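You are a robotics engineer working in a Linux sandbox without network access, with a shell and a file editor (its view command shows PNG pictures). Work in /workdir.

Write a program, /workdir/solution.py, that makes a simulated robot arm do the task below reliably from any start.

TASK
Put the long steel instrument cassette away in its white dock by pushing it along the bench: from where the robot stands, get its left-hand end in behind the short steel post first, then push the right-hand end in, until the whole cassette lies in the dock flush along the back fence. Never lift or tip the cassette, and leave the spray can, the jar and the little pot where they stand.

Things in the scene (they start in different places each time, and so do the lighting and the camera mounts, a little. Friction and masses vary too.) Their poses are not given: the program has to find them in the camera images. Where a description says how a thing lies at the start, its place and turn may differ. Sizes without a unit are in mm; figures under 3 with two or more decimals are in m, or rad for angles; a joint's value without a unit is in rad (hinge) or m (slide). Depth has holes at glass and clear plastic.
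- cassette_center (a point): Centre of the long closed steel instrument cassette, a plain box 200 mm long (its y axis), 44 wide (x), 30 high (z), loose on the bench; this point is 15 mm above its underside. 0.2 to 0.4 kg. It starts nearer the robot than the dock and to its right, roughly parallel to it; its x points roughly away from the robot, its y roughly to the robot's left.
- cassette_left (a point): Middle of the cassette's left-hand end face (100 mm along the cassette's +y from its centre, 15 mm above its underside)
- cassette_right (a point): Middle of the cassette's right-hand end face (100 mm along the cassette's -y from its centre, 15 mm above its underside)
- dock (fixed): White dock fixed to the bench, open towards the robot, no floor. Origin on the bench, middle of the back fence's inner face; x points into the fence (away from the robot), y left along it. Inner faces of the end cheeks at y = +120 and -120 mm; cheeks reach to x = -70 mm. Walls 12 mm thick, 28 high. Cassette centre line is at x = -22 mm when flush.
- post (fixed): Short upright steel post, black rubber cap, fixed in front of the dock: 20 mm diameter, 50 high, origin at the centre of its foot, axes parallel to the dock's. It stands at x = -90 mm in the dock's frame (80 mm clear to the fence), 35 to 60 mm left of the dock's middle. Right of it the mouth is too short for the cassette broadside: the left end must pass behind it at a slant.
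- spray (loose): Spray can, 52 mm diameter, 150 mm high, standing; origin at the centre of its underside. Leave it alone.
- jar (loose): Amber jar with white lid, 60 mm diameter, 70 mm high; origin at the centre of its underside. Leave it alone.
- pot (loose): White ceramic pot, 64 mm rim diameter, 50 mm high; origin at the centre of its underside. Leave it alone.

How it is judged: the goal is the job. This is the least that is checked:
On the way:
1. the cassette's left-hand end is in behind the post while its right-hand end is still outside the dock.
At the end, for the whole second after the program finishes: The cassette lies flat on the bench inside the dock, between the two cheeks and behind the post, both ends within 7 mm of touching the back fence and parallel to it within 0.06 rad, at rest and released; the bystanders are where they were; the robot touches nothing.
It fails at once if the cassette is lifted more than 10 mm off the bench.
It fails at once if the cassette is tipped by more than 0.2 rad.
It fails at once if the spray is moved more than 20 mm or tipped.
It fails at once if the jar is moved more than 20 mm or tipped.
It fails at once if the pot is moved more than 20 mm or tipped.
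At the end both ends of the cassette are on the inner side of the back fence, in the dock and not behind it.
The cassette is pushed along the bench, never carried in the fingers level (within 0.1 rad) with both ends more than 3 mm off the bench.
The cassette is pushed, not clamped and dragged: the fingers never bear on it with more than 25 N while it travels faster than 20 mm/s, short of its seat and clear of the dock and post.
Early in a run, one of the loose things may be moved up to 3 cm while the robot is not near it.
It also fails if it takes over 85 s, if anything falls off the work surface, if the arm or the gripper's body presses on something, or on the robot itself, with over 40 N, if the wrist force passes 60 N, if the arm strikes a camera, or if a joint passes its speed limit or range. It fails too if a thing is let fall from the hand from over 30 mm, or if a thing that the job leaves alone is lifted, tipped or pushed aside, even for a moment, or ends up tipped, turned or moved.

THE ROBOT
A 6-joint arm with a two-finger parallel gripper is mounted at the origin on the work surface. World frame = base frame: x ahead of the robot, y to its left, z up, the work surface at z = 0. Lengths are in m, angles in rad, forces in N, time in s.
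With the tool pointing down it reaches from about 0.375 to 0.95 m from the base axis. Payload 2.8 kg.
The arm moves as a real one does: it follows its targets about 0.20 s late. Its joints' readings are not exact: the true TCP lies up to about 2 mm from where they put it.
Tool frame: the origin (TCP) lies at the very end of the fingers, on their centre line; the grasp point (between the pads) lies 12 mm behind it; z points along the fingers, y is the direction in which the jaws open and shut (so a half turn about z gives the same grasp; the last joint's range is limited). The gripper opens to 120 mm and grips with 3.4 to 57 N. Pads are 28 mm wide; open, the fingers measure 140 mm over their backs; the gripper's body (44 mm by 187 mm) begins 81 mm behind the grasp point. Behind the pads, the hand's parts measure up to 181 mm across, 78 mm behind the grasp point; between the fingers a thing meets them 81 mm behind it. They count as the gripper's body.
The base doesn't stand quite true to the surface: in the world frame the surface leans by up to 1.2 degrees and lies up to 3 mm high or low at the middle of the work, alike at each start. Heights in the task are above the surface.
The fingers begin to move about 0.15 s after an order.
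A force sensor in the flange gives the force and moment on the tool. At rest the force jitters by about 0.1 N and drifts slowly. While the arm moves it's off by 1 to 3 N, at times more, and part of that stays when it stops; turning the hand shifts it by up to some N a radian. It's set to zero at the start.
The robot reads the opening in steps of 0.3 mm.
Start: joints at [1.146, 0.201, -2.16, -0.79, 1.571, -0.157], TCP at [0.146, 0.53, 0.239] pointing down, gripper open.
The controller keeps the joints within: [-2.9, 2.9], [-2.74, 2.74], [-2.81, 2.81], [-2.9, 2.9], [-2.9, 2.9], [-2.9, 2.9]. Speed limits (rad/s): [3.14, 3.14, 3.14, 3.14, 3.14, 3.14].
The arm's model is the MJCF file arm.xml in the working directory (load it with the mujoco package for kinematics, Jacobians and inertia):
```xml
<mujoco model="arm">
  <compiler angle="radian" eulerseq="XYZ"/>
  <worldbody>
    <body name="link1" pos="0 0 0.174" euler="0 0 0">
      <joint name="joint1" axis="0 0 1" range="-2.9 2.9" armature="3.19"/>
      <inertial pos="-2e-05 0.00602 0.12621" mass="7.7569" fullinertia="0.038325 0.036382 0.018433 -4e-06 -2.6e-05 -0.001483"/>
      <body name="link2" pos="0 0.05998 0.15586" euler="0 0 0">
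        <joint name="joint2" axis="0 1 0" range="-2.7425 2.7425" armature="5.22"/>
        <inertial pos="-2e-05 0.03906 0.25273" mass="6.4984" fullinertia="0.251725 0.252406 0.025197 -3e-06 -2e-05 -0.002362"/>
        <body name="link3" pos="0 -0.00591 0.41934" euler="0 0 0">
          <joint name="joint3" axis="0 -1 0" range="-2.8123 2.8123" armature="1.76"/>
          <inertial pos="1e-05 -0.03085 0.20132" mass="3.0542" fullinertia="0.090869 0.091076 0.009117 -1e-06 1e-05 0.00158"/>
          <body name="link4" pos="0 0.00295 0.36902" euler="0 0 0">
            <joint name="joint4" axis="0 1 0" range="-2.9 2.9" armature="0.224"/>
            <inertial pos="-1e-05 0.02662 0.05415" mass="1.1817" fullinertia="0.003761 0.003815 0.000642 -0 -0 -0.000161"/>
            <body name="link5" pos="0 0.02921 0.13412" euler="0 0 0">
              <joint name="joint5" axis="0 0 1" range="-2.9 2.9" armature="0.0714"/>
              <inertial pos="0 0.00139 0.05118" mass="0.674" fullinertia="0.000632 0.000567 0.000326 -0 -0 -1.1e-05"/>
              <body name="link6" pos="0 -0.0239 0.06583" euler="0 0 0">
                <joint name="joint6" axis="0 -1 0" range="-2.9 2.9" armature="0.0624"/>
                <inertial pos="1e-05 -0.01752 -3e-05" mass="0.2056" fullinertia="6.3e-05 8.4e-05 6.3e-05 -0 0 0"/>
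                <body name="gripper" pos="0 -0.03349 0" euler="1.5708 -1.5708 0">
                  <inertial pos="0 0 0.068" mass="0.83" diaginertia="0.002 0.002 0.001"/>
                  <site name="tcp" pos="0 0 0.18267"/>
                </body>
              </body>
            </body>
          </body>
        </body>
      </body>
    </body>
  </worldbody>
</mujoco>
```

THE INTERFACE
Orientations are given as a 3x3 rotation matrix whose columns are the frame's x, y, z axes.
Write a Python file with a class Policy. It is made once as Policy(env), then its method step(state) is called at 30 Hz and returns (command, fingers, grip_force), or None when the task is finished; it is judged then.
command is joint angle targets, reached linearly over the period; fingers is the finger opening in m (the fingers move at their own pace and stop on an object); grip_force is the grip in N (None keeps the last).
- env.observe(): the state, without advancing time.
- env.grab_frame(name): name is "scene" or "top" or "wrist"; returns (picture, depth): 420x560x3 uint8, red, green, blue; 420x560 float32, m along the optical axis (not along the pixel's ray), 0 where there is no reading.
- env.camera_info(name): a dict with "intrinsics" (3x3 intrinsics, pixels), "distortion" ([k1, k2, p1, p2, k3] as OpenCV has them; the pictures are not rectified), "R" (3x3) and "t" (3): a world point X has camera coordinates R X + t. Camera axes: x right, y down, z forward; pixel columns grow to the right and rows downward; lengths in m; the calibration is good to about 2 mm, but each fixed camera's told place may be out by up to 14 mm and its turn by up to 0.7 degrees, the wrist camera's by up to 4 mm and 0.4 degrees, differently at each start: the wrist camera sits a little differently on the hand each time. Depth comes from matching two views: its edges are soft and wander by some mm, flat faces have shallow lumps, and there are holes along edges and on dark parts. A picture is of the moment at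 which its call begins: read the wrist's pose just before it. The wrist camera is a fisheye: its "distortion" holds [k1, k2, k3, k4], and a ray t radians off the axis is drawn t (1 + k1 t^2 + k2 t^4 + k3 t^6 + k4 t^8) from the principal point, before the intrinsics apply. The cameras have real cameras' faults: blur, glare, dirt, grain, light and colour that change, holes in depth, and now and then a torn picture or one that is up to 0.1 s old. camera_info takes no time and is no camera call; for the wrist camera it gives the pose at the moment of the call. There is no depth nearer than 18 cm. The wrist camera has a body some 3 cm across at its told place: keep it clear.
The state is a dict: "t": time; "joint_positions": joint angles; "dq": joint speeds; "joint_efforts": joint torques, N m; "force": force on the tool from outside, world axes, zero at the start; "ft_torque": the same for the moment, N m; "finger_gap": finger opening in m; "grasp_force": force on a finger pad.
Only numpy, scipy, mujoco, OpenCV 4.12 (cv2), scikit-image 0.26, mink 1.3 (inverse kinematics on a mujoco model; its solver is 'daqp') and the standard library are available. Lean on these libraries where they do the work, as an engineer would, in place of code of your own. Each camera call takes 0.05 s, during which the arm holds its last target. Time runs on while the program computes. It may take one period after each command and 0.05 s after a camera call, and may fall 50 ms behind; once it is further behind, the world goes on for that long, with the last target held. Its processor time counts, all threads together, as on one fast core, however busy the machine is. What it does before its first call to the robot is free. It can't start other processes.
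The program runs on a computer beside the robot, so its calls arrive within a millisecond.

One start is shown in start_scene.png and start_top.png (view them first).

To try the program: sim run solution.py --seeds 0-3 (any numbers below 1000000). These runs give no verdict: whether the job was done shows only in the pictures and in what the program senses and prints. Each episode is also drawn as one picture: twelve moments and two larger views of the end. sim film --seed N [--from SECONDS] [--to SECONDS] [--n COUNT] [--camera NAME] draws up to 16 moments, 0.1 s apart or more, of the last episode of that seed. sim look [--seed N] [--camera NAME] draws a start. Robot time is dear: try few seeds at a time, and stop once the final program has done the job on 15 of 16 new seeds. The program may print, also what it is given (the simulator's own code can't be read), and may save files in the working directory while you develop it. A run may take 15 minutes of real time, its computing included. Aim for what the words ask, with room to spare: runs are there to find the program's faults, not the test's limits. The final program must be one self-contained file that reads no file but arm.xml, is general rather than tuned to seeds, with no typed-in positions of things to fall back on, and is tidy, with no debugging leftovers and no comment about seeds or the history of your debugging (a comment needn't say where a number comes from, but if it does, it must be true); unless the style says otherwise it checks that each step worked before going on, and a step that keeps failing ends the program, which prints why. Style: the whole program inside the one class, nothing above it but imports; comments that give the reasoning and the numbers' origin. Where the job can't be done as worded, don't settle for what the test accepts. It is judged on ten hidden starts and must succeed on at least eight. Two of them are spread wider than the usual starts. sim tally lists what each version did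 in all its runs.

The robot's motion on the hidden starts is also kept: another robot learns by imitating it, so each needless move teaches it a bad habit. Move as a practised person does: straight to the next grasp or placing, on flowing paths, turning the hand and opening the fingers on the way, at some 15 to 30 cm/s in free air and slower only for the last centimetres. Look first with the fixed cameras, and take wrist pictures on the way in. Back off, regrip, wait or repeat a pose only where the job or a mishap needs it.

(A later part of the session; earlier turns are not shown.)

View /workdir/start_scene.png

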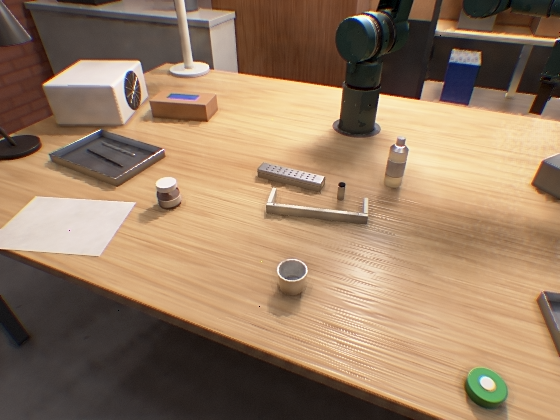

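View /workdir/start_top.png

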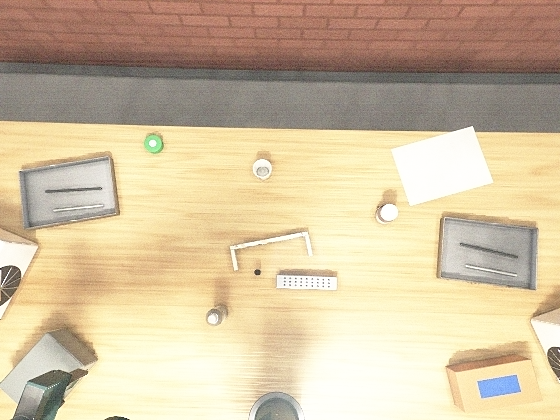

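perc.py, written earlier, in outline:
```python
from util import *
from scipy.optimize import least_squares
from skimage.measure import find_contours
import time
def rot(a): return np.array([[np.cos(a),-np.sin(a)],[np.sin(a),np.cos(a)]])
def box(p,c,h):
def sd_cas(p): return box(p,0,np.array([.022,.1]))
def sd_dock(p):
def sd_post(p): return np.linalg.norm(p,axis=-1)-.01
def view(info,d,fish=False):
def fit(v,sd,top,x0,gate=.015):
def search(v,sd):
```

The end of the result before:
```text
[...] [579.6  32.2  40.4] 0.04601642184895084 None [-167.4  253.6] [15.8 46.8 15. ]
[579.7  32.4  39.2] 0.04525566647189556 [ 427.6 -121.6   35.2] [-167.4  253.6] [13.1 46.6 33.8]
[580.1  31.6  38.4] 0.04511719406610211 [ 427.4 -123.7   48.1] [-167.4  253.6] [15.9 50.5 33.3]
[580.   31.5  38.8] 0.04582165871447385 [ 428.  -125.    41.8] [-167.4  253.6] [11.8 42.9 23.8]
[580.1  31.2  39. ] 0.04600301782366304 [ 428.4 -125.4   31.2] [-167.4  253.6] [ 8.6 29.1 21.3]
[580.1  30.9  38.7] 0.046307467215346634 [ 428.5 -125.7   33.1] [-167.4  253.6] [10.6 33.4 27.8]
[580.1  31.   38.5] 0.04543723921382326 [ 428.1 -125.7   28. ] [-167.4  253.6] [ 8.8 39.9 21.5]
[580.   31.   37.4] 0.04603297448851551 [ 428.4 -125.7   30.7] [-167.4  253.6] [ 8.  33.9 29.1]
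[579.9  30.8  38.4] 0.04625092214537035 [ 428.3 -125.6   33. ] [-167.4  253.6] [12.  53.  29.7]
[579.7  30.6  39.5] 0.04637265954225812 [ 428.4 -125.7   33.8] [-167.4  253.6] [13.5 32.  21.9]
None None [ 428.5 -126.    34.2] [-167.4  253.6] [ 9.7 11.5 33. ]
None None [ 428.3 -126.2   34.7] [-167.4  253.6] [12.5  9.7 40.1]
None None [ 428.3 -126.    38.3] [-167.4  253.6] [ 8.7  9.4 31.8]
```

```bash
cd /workdir; cat > wrap.txt <<'E'

import pickle, time
np.set_printoptions(precision=1,suppress=True,linewidth=200)
Base=Policy
class Policy(Base):
    def __init__(s,env):
        s.log=[];s.frames=[];super().__init__(env)
    def step(s,st):
        t=time.process_time();r=super().step(st);t=time.process_time()-t
        s.log.append((st,None if r is None else r[0],s.hand(),t))
        if r is None:
            s.frames.append(('top',s.env.camera_info('top'),s.env.grab_frame('top')))
            s.frames.append(('scene',s.env.camera_info('scene'),s.env.grab_frame('scene')))
            s.frames.append(('wrist',s.env.camera_info('wrist'),s.env.grab_frame('wrist')))
            pickle.dump((s.log,s.frames,s.dock,s.plane,s.post_y),open('/workdir/data/r_%d_%d.pkl'%tuple(np.round(s.dock[:2]*1e3)),'wb'))
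            print('end t=%.1f'%st['t'],'dock',s.dock*1e3,'post %.0f'%(s.post_y*1e3),'spray',None if s.spray is None else s.spray*1e3,'maxstep %.3f'%max(l[3] for l in s.log[2:]),'file r_%d_%d'%tuple(np.round(s.dock[:2]*1e3)))
        return r
    def look(s):
        t=s.state['t'];b=s.cassette.copy();h=s.hand()
        r=yield from super().look()
        print('  look %.2f h=%.0f'%(t,h[2]*1e3),len(s.dock_fixes),s.dock_sure,s.cassette*1e3,'d',(s.cassette-b)*1e3,r)
        return r
    def push(s,k):
        print(k.kind,'t=%.2f'%s.state['t'],k.start*1e3,'->',k.end*1e3,k.tcp,'room %.1f'%(k.room*1e3));n=len(s.log);f0=s.state['force']
        r=yield from super().push(k)
        print('  pushed t=%.2f'%s.state['t'],s.cassette*1e3,'Fmax %.1f'%max([np.linalg.norm(l[0]['force']-f0) for l in s.log[n:]]+[np.linalg.norm(s.state['force']-f0)]))
        return r
E
cat > go.sh <<'E'
cat solution.py wrap.txt > dbg.py; sim run dbg.py --seeds $1
E
sh go.sh 3
```

```text
seed 3: ran (15.17 s, 0.12 s of it while the program computed)
  peaks (forces smoothed over 0.04 s; joint_speed as a share of its limit): {'wrist_N': 22.89, 'joint_speed': 0.28}
  printed:
      look 2.13 h=228 1 False [-157.6 -152.1   -3.2] d [ 1.4 -1.6  4.8] False
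      look 2.38 h=224 2 True [-157.1 -152.2   -5.3] d [ 0.5 -0.1 -2.1] True
      look 2.63 h=210 2 True [-157.  -152.    -2.5] d [0.1 0.2 2.8] True
      look 2.88 h=187 2 True [-157.  -151.4   -3.3] d [ 0.   0.6 -0.7] True
    side t=3.00 [-157.  -151.4   -3.3] -> [-118.5 -158.  -366.5] (-0.036, 0.02) room 9.7
      pushed t=5.40 [-119.5 -158.2 -368. ] Fmax 4.5
      look 5.97 h=58 2 True [-115.8 -158.8 -365.9] d [ 3.7 -0.6  2.1] True
    end t=6.08 [-115.8 -158.8 -365.9] -> [ -58.6   -4.9 -345.9] (0.0, -0.11) room 6.7
      pushed t=9.32 [ -59.    -5.4 -344.8] Fmax 3.8
      look 9.88 h=55 2 True [ -65.4  -17.9 -355.9] d [ -6.4 -12.5 -11.1] False
      look 10.13 h=64 2 True [ -60.4   -3.9 -349.4] d [ 5.  14.   6.5] False
      look 10.38 h=66 2 True [ -60.3   -3.2 -341.1] d [0.1 0.7 8.3] True
    seat t=10.50 [ -60.3   -3.2 -341.1] -> [-22.    1.8   0. ] (-0.036, -0.05) room 12.2
      pushed t=12.53 [-22.2   1.5 -21.7] Fmax 12.0
      look 13.10 h=59 2 True [-21.   -1.   -0.8] d [ 1.2 -2.5 20.9] True
    Done: the cassette lies flush in the dock.
    end t=13.7 dock [579.6  32.2  38.1] post 45 spray [-169.   235.5] maxstep 0.053 file r_580_32
seed 3 drawn, picture: /workdir/pics/film_14_3.png
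1 run
```

View /workdir/pics/film_14_3.png

```bash
cd /workdir; cat > tr.py <<'E'
import pickle,sys,numpy as np,cv2
np.set_printoptions(precision=1,suppress=True,linewidth=200)
from perc import rel
log,fr,dock,plane,py=pickle.load(open(f'data/{sys.argv[1]}.pkl','rb'))
a,b,k=float(sys.argv[2]),float(sys.argv[3]),int(sys.argv[4])
for i in range(1,len(log),k):
    st,q,h,t=log[i]
    if a<=st['t']<=b:
        v=np.linalg.norm(h[:3]-log[i-1][2][:3])/(st['t']-log[i-1][0]['t'])
        print('%.2f'%st['t'],rel(dock,h[[0,1,3]])*1e3,'h %.1f v %.0f gap %.0f'%(1e3*(h[2]-plane[:2]@h[:2]-plane[2]),v*1e3,st['finger_gap']*1e3),st['force'],'%.0f'%(t*1e3))
cv2.imwrite('pics/w.png',np.hstack([f[2][0] for f in fr])[...,::-1])
E
python3 tr.py r_580_32 0 14 4; python3 tr.py r_580_32 12.1 12.95 1
```

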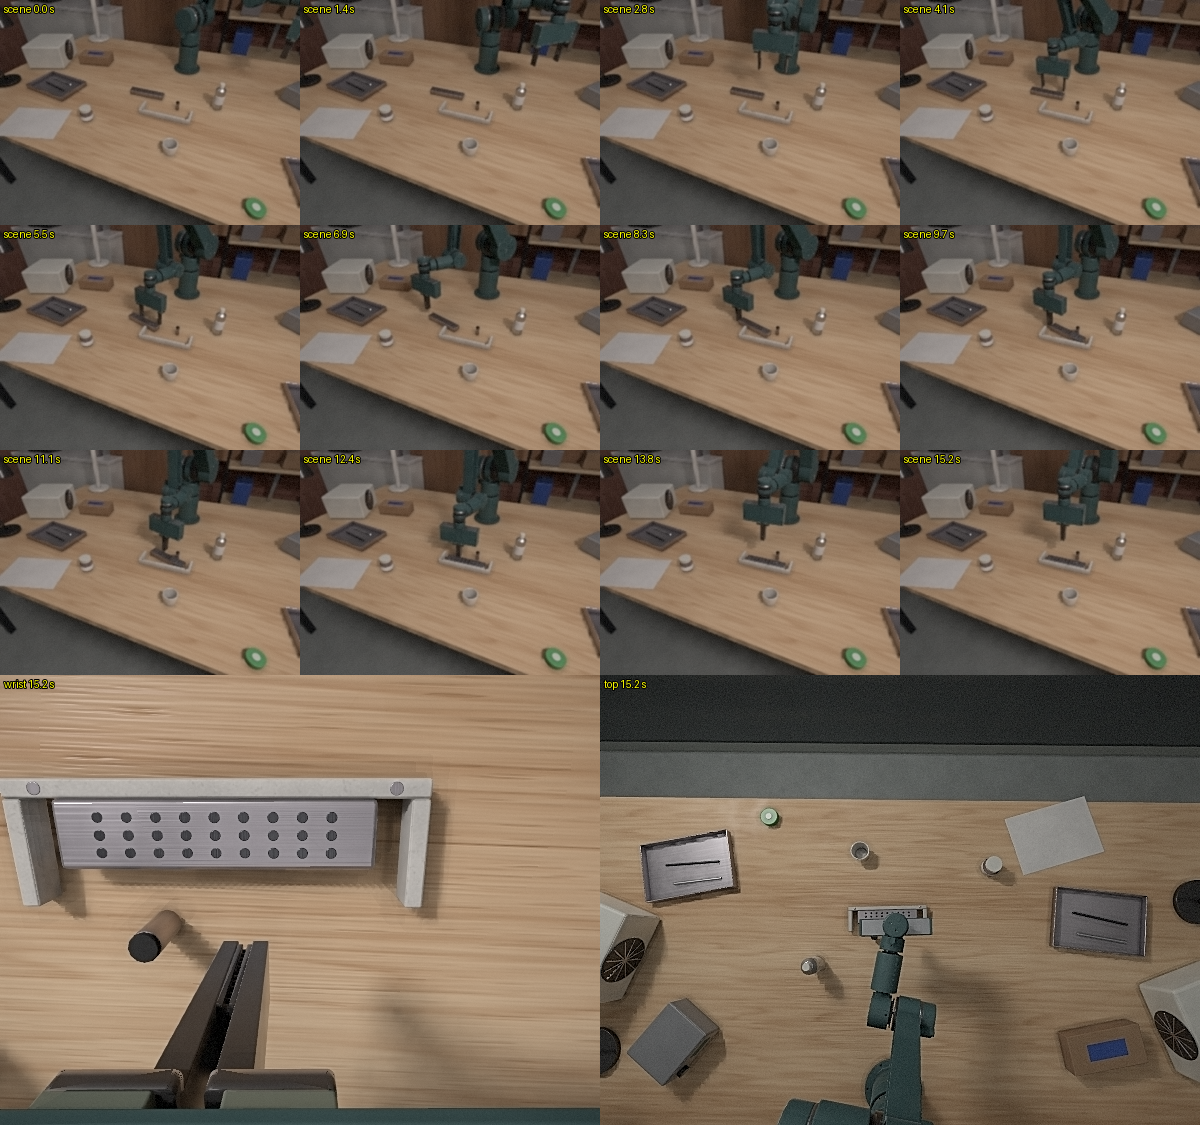

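```text
0.20 [-416.9  510.  1264.9] h 240.5 v 0 gap 120 [-0.4 -0.7  0. ] 4
0.33 [-416.7  510.2 1264.7] h 240.7 v 14 gap 120 [-0.1  0.3  1.3] 3
0.47 [-409.6  499.6 1240.5] h 236.3 v 167 gap 120 [-1.6 -0.9 -1. ] 6
0.60 [-386.8  477.4 1174.6] h 236.7 v 265 gap 120 [-0.6  1.1 -0.1] 3
0.73 [-362.1  451.6 1099.5] h 236.4 v 267 gap 120 [-0.   0.3 -0.8] 3
0.87 [-338.1  425.7 1024.2] h 236.2 v 263 gap 120 [ 1.5  0.5 -1.3] 2
1.00 [-314.9  399.4  948.5] h 236.0 v 263 gap 120 [-0.3 -0.1 -0.7] 1
1.13 [-292.3  372.6  872.1] h 235.8 v 263 gap 120 [ 0.6  0.4 -0.7] 1
1.27 [-270.4  345.3  795.1] h 235.5 v 262 gap 120 [0.7 0.6 0.6] 2
1.40 [-249.2  317.4  717.4] h 235.1 v 263 gap 120 [ 0.3 -1.  -0.9] 1
1.53 [-229.   288.8  639.1] h 234.6 v 263 gap 120 [-0.2 -1.5 -0.5] 1
1.67 [-209.9  259.5  560.4] h 234.0 v 262 gap 120 [-1.  -0.5 -0.6] 1
1.80 [-192.   229.4  481.5] h 233.2 v 263 gap 120 [ 0.4 -1.4 -0.6] 1
1.93 [-175.6  198.4  402.7] h 232.1 v 263 gap 120 [ 0.5 -2.  -0.6] 3
2.07 [-160.9  166.6  324.7] h 231.6 v 263 gap 120 [-0.9 -1.6  0.3] 1
2.25 [-144.4  122.5  221.6] h 230.9 v 232 gap 120 [ 1.4 -2.1 -0.1] 32
2.38 [-136.1   89.2  149.4] h 227.1 v 275 gap 120 [-0.  -0.4  1. ] 28
2.57 [-130.    47.    62.9] h 218.2 v 228 gap 120 [-0.8 -1.1  0.5] 4
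2.75 [-132.7    5.7    4.3] h 201.6 v 224 gap 120 [ 0.6 -2.3 -1. ] 17
2.88 [-136.9  -21.8   -5.6] h 189.2 v 240 gap 120 [ 0.2 -2.5 -0.3] 22
3.07 [-147.2  -52.3   -5.2] h 169.5 v 191 gap 120 [-0.3 -1.8  1.4] 1
3.20 [-157.   -71.3   -4.6] h 152.4 v 195 gap 120 [ 0.7 -1.4 -0. ] 3
3.33 [-166.2  -87.1   -4.6] h 136.0 v 182 gap 120 [ 1.  -2.1 -0.2] 1
3.47 [-175.9 -101.2   -4.6] h 118.8 v 180 gap 120 [ 0.3 -1.  -0.5] 2
3.60 [-185.6 -114.1   -4.6] h 101.0 v 181 gap 120 [-0.2 -1.2 -0. ] 1
3.73 [-195.4 -125.5   -5. ] h 82.2 v 177 gap 120 [ 0.4 -1.2  0.9] 1
3.87 [-201.  -132.2   -6.3] h 61.3 v 171 gap 120 [ 0.3 -1.7 -0.1] 3
4.00 [-206.  -130.5   -5.7] h 38.2 v 157 gap 120 [ 1.  -1.9 -0.3] 1
4.13 [-205.9 -130.6   -5.6] h 22.3 v 102 gap 120 [ 0.5 -1.7 -0.9] 1
4.27 [-204.2 -131.6   -5.6] h 12.9 v 56 gap 120 [ 0.6 -0.9 -1.4] 2
4.40 [-195.4 -133.   -16.8] h 11.7 v 58 gap 120 [-0.2 -2.3  0.5] 1
4.53 [-187.6 -131.1  -62.7] h 10.4 v 69 gap 120 [-1.7 -1.8 -1.4] 3
4.67 [-178.1 -129.9 -132.4] h 10.5 v 71 gap 120 [-0.6 -1.4 -0.3] 2
4.80 [-168.7 -128.9 -204.7] h 10.5 v 72 gap 120 [-1.  -0.6 -0.9] 4
4.93 [-159.2 -128.  -276.4] h 10.4 v 72 gap 120 [-0.7 -1.5 -0.7] 2
5.07 [-150.4 -127.4 -338.9] h 10.4 v 58 gap 120 [ 1.1 -2.3  0.4] 2
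5.20 [-146.6 -127.  -365.5] h 10.6 v 12 gap 120 [-0.7 -1.5 -1.5] 1
5.33 [-146.1 -126.7 -368.1] h 11.0 v 4 gap 120 [-0.6 -1.1 -1.2] 1
5.47 [-145.6 -126.5 -367.6] h 11.5 v 5 gap 120 [-0.7 -1.4 -1.1] 2
5.60 [-145.2 -126.5 -367.3] h 12.2 v 12 gap 120 [-0.5 -1.5 -2.1] 2
5.73 [-145.9 -126.3 -367.3] h 20.5 v 104 gap 120 [-0.3 -2.1  0.3] 3
5.87 [-148.4 -124.9 -367.1] h 41.4 v 185 gap 120 [ 0.3 -0.5 -0.8] 3
6.05 [-148.8 -132.6 -361.3] h 66.7 v 131 gap 120 [ 0.4 -1.6  1.7] 41
6.18 [-156.  -150.2 -362. ] h 66.6 v 191 gap 120 [-0.1 -2.2 -1. ] 1
6.32 [-157.5 -175.8 -364. ] h 66.6 v 187 gap 106 [-0.6 -0.8 -1.2] 1
6.45 [-158.5 -200.1 -364.1] h 67.0 v 181 gap 70 [ 0.  -1.9 -0.3] 3
6.58 [-158.9 -224.1 -363.8] h 67.7 v 179 gap 32 [-0.4 -0.8  0.2] 1
6.72 [-159.2 -248.  -363.3] h 68.6 v 181 gap 3 [-0.3 -0.8 -1. ] 3
6.85 [-157.3 -268.9 -365.3] h 66.8 v 138 gap 1 [ 0.2 -3.1  0.5] 1
6.98 [-159.2 -272.1 -365.8] h 45.7 v 171 gap 1 [ 1.1 -1.7 -0. ] 1
7.12 [-160.1 -271.3 -365.4] h 26.5 v 117 gap 1 [ 1.  -1.6 -1.4] 3
7.25 [-160.3 -271.1 -365.4] h 15.2 v 62 gap 1 [ 0.3 -2.2 -0.5] 1
7.38 [-157.7 -267.3 -368.9] h 12.3 v 61 gap 1 [-0.8 -1.9 -0.6] 1
7.52 [-151.4 -259.5 -367.3] h 13.4 v 95 gap 1 [ 0.5 -1.9 -1.8] 3
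7.65 [-146.7 -247.8 -364.4] h 13.5 v 102 gap 1 [ 0.3 -3.1  1.3] 2
7.78 [-143.3 -235.1 -362.2] h 12.7 v 97 gap 1 [-0.7 -3.3  0.4] 3
7.92 [-139.5 -223.4 -360.6] h 12.4 v 92 gap 1 [-0.7 -3.3  1.2] 1
8.05 [-135.5 -211.9 -359.2] h 12.2 v 91 gap 1 [-0.1 -3.5  1. ] 4
8.18 [-131.2 -200.5 -357.8] h 12.1 v 94 gap 1 [-0.3 -3.8  0.6] 3
8.32 [-127.  -189.2 -356.4] h 12.0 v 90 gap 1 [-0.7 -3.8  1.1] 2
8.45 [-122.8 -177.9 -354.9] h 11.9 v 90 gap 1 [-1.  -3.   0.5] 1
8.58 [-118.9 -166.5 -353.5] h 11.9 v 91 gap 1 [ 0.3 -2.7  0.3] 2
8.72 [-115.2 -154.8 -352. ] h 11.8 v 94 gap 1 [-0.8 -2.5 -0.1] 1
8.85 [-111.7 -143.2 -350.5] h 11.8 v 92 gap 1 [-0.8 -2.4 -1.2] 1
8.98 [-106.1 -132.7 -349. ] h 12.2 v 89 gap 1 [ 1.1 -3.6 -0.4] 3
9.12 [-101.3 -121.8 -347.6] h 12.2 v 90 gap 1 [ 0.5 -2.9 -0.5] 2
9.25 [ -97.3 -111.7 -345.5] h 12.1 v 69 gap 1 [-0.5 -2.1 -0.2] 2
9.38 [ -95.8 -108.  -345. ] h 12.1 v 8 gap 1 [-0.7 -2.3 -1.3] 2
9.52 [ -95.8 -108.  -345.4] h 12.0 v 2 gap 1 [-0.3 -2.5 -0.1] 1
9.65 [ -96.9 -109.4 -343.4] h 16.2 v 119 gap 1 [-0.2 -2.  -2.2] 1
9.78 [ -96.  -113.1 -344. ] h 38.2 v 185 gap 1 [-0.4 -1.4 -1. ] 1
9.97 [ -97.7 -108.6 -347.2] h 64.3 v 118 gap 1 [ 0.4 -3.8 -0.1] 20
10.10 [-107.1  -87.5 -347.6] h 65.1 v 247 gap 1 [ 0.9 -0.6 -0.8] 1
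10.28 [-116.8  -55.5 -345.7] h 66.0 v 139 gap 1 [-0.3 -3.6  0.2] 2
10.47 [-121.3  -36.5 -343.2] h 68.8 v 63 gap 1 [-1.4 -1.2 -0.2] 37
10.60 [-121.1  -35.8 -344.7] h 69.6 v 7 gap 1 [-0.1 -1.5 -0.4] 6
10.73 [-119.3  -36.3 -344.5] h 71.0 v 38 gap 1 [ 0.5 -2.2  0.3] 1
10.87 [-120.8  -34.9 -342.3] h 57.0 v 165 gap 1 [ 0.4 -2.3 -0.2] 2
11.00 [-124.6  -33.9 -342.3] h 34.7 v 143 gap 1 [ 0.7 -2.4 -0.8] 2
11.13 [-124.3  -34.  -342.3] h 20.2 v 92 gap 1 [ 0.3 -1.6 -0.5] 1
11.27 [-120.   -35.1 -342.3] h 13.2 v 65 gap 1 [-1.3 -1.7 -2.2] 8
11.40 [-109.9  -37.6 -329.1] h 13.5 v 54 gap 1 [-0.6 -1.6 -1. ] 1
11.53 [-103.3  -39.3 -289. ] h 11.5 v 57 gap 1 [-1.8 -1.2  0.9] 1
11.67 [ -96.2  -41.1 -239.2] h 10.2 v 56 gap 1 [-0.9 -2.  -0.3] 3
11.80 [ -88.9  -42.9 -188.5] h 9.3 v 57 gap 1 [-1.4 -1.3 -0.4] 3
11.93 [ -81.   -44.8 -137.7] h 9.3 v 61 gap 1 [ 0.6 -0.9  0.5] 1
12.07 [-73.1 -46.3 -86.7] h 9.3 v 59 gap 1 [-0.9 -2.5 -0.1] 1
12.20 [-66.5 -47.5 -48.1] h 9.3 v 40 gap 1 [-1.4 -1.6 -0. ] 3
12.33 [-62.5 -47.6 -32.6] h 10.4 v 29 gap 1 [-0.1 -2.  -1. ] 2
12.47 [-59.3 -47.7 -25.3] h 11.2 v 23 gap 1 [-2.  -1.5 -0.7] 4
12.60 [-59.1 -47.8 -18.3] h 11.0 v 1 gap 1 [-16.9  -0.4  14.6] 2
12.73 [-59.1 -47.8 -17.9] h 11.1 v 1 gap 1 [-14.   -1.4   9.7] 5
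12.87 [-59.5 -46.9 -18.3] h 19.6 v 121 gap 1 [ 0.2 -0.6 -1.1] 4
13.00 [-62.2 -46.4 -17.4] h 41.0 v 187 gap 1 [-0.4 -1.2 -0.8] 2
13.18 [-63.6 -45.6 -16.3] h 74.9 v 181 gap 1 [-0.2 -2.2 -0.7] 30
13.32 [-65.6 -39.7  -7.3] h 95.8 v 188 gap 1 [-1.3 -2.7 -0.4] 1
13.45 [-64.8 -33.2   1.5] h 117.7 v 133 gap 1 [-0.2 -1.1  0.5] 5
13.58 [-66.4 -30.9   2.3] h 123.1 v 33 gap 1 [ 0.2 -1.6 -1.7] 2
13.72 [-68.8 -30.4   1.3] h 121.3 v 5 gap 1 [ 0.4 -1.2 -0. ] 0
12.10 [-71.2 -46.7 -75. ] h 9.3 v 58 gap 1 [-1.1 -1.7  0.8] 1
12.13 [-69.4 -47.  -64.6] h 9.3 v 54 gap 1 [-0.2 -1.   0.1] 2
12.17 [-67.9 -47.3 -55.4] h 9.3 v 47 gap 1 [-0.3 -1.9  0.4] 2
12.20 [-66.5 -47.5 -48.1] h 9.3 v 40 gap 1 [-1.4 -1.6 -0. ] 3
12.23 [-65.4 -47.6 -42.4] h 9.5 v 34 gap 1 [-0.5 -2.6 -0.8] 1
12.27 [-64.3 -47.6 -38.2] h 9.7 v 33 gap 1 [-0.4 -1.6 -0.3] 1
12.30 [-63.4 -47.6 -35.1] h 10.0 v 31 gap 1 [-1.1 -1.6 -0.9] 1
12.33 [-62.5 -47.6 -32.6] h 10.4 v 29 gap 1 [-0.1 -2.  -1. ] 2
12.37 [-61.7 -47.6 -30.6] h 10.6 v 26 gap 1 [-1.1 -2.1 -0.7] 2
12.40 [-60.9 -47.6 -28.7] h 10.8 v 24 gap 1 [-0.7 -2.   0.1] 2
12.43 [-60.1 -47.6 -27. ] h 11.0 v 24 gap 1 [-0.9 -1.5 -1.2] 1
12.47 [-59.3 -47.7 -25.3] h 11.2 v 23 gap 1 [-2.  -1.5 -0.7] 4
12.50 [-59.3 -47.7 -23.5] h 11.1 v 3 gap 1 [-5.7 -1.4  2.9] 1
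12.53 [-59.2 -47.7 -21.7] h 11.1 v 3 gap 1 [-10.8  -0.6   7.3] 3
12.57 [-59.2 -47.7 -19.9] h 11.1 v 2 gap 1 [-14.   -0.6  11.7] 2
12.60 [-59.1 -47.8 -18.3] h 11.0 v 1 gap 1 [-16.9  -0.4  14.6] 2
12.63 [-59.1 -47.8 -17.7] h 11.1 v 0 gap 1 [-16.6  -0.6  13.4] 3
12.67 [-59.1 -47.8 -17.8] h 11.0 v 1 gap 1 [-17.3  -0.6  14.9] 2
12.70 [-59.1 -47.8 -17.8] h 11.1 v 0 gap 1 [-17.3  -0.8  14.1] 2
12.73 [-59.1 -47.8 -17.9] h 11.1 v 1 gap 1 [-14.   -1.4   9.7] 5
12.77 [-59.3 -47.7 -18.6] h 11.3 v 7 gap 1 [-3.9 -2.3 -3.5] 5
12.80 [-59.4 -47.5 -18.9] h 12.5 v 37 gap 1 [-1.1 -2.  -3.2] 5
12.83 [-59.4 -47.3 -18.5] h 15.6 v 92 gap 1 [-1.2 -2.2 -2.5] 3
12.87 [-59.5 -46.9 -18.3] h 19.6 v 121 gap 1 [ 0.2 -0.6 -1.1] 4
12.90 [-60.3 -47.  -18.5] h 24.1 v 137 gap 1 [ 1.  -1.3 -1.7] 8
12.93 [-61.3 -46.8 -18.1] h 29.1 v 153 gap 1 [ 0.6 -0.3 -1.5] 2
```

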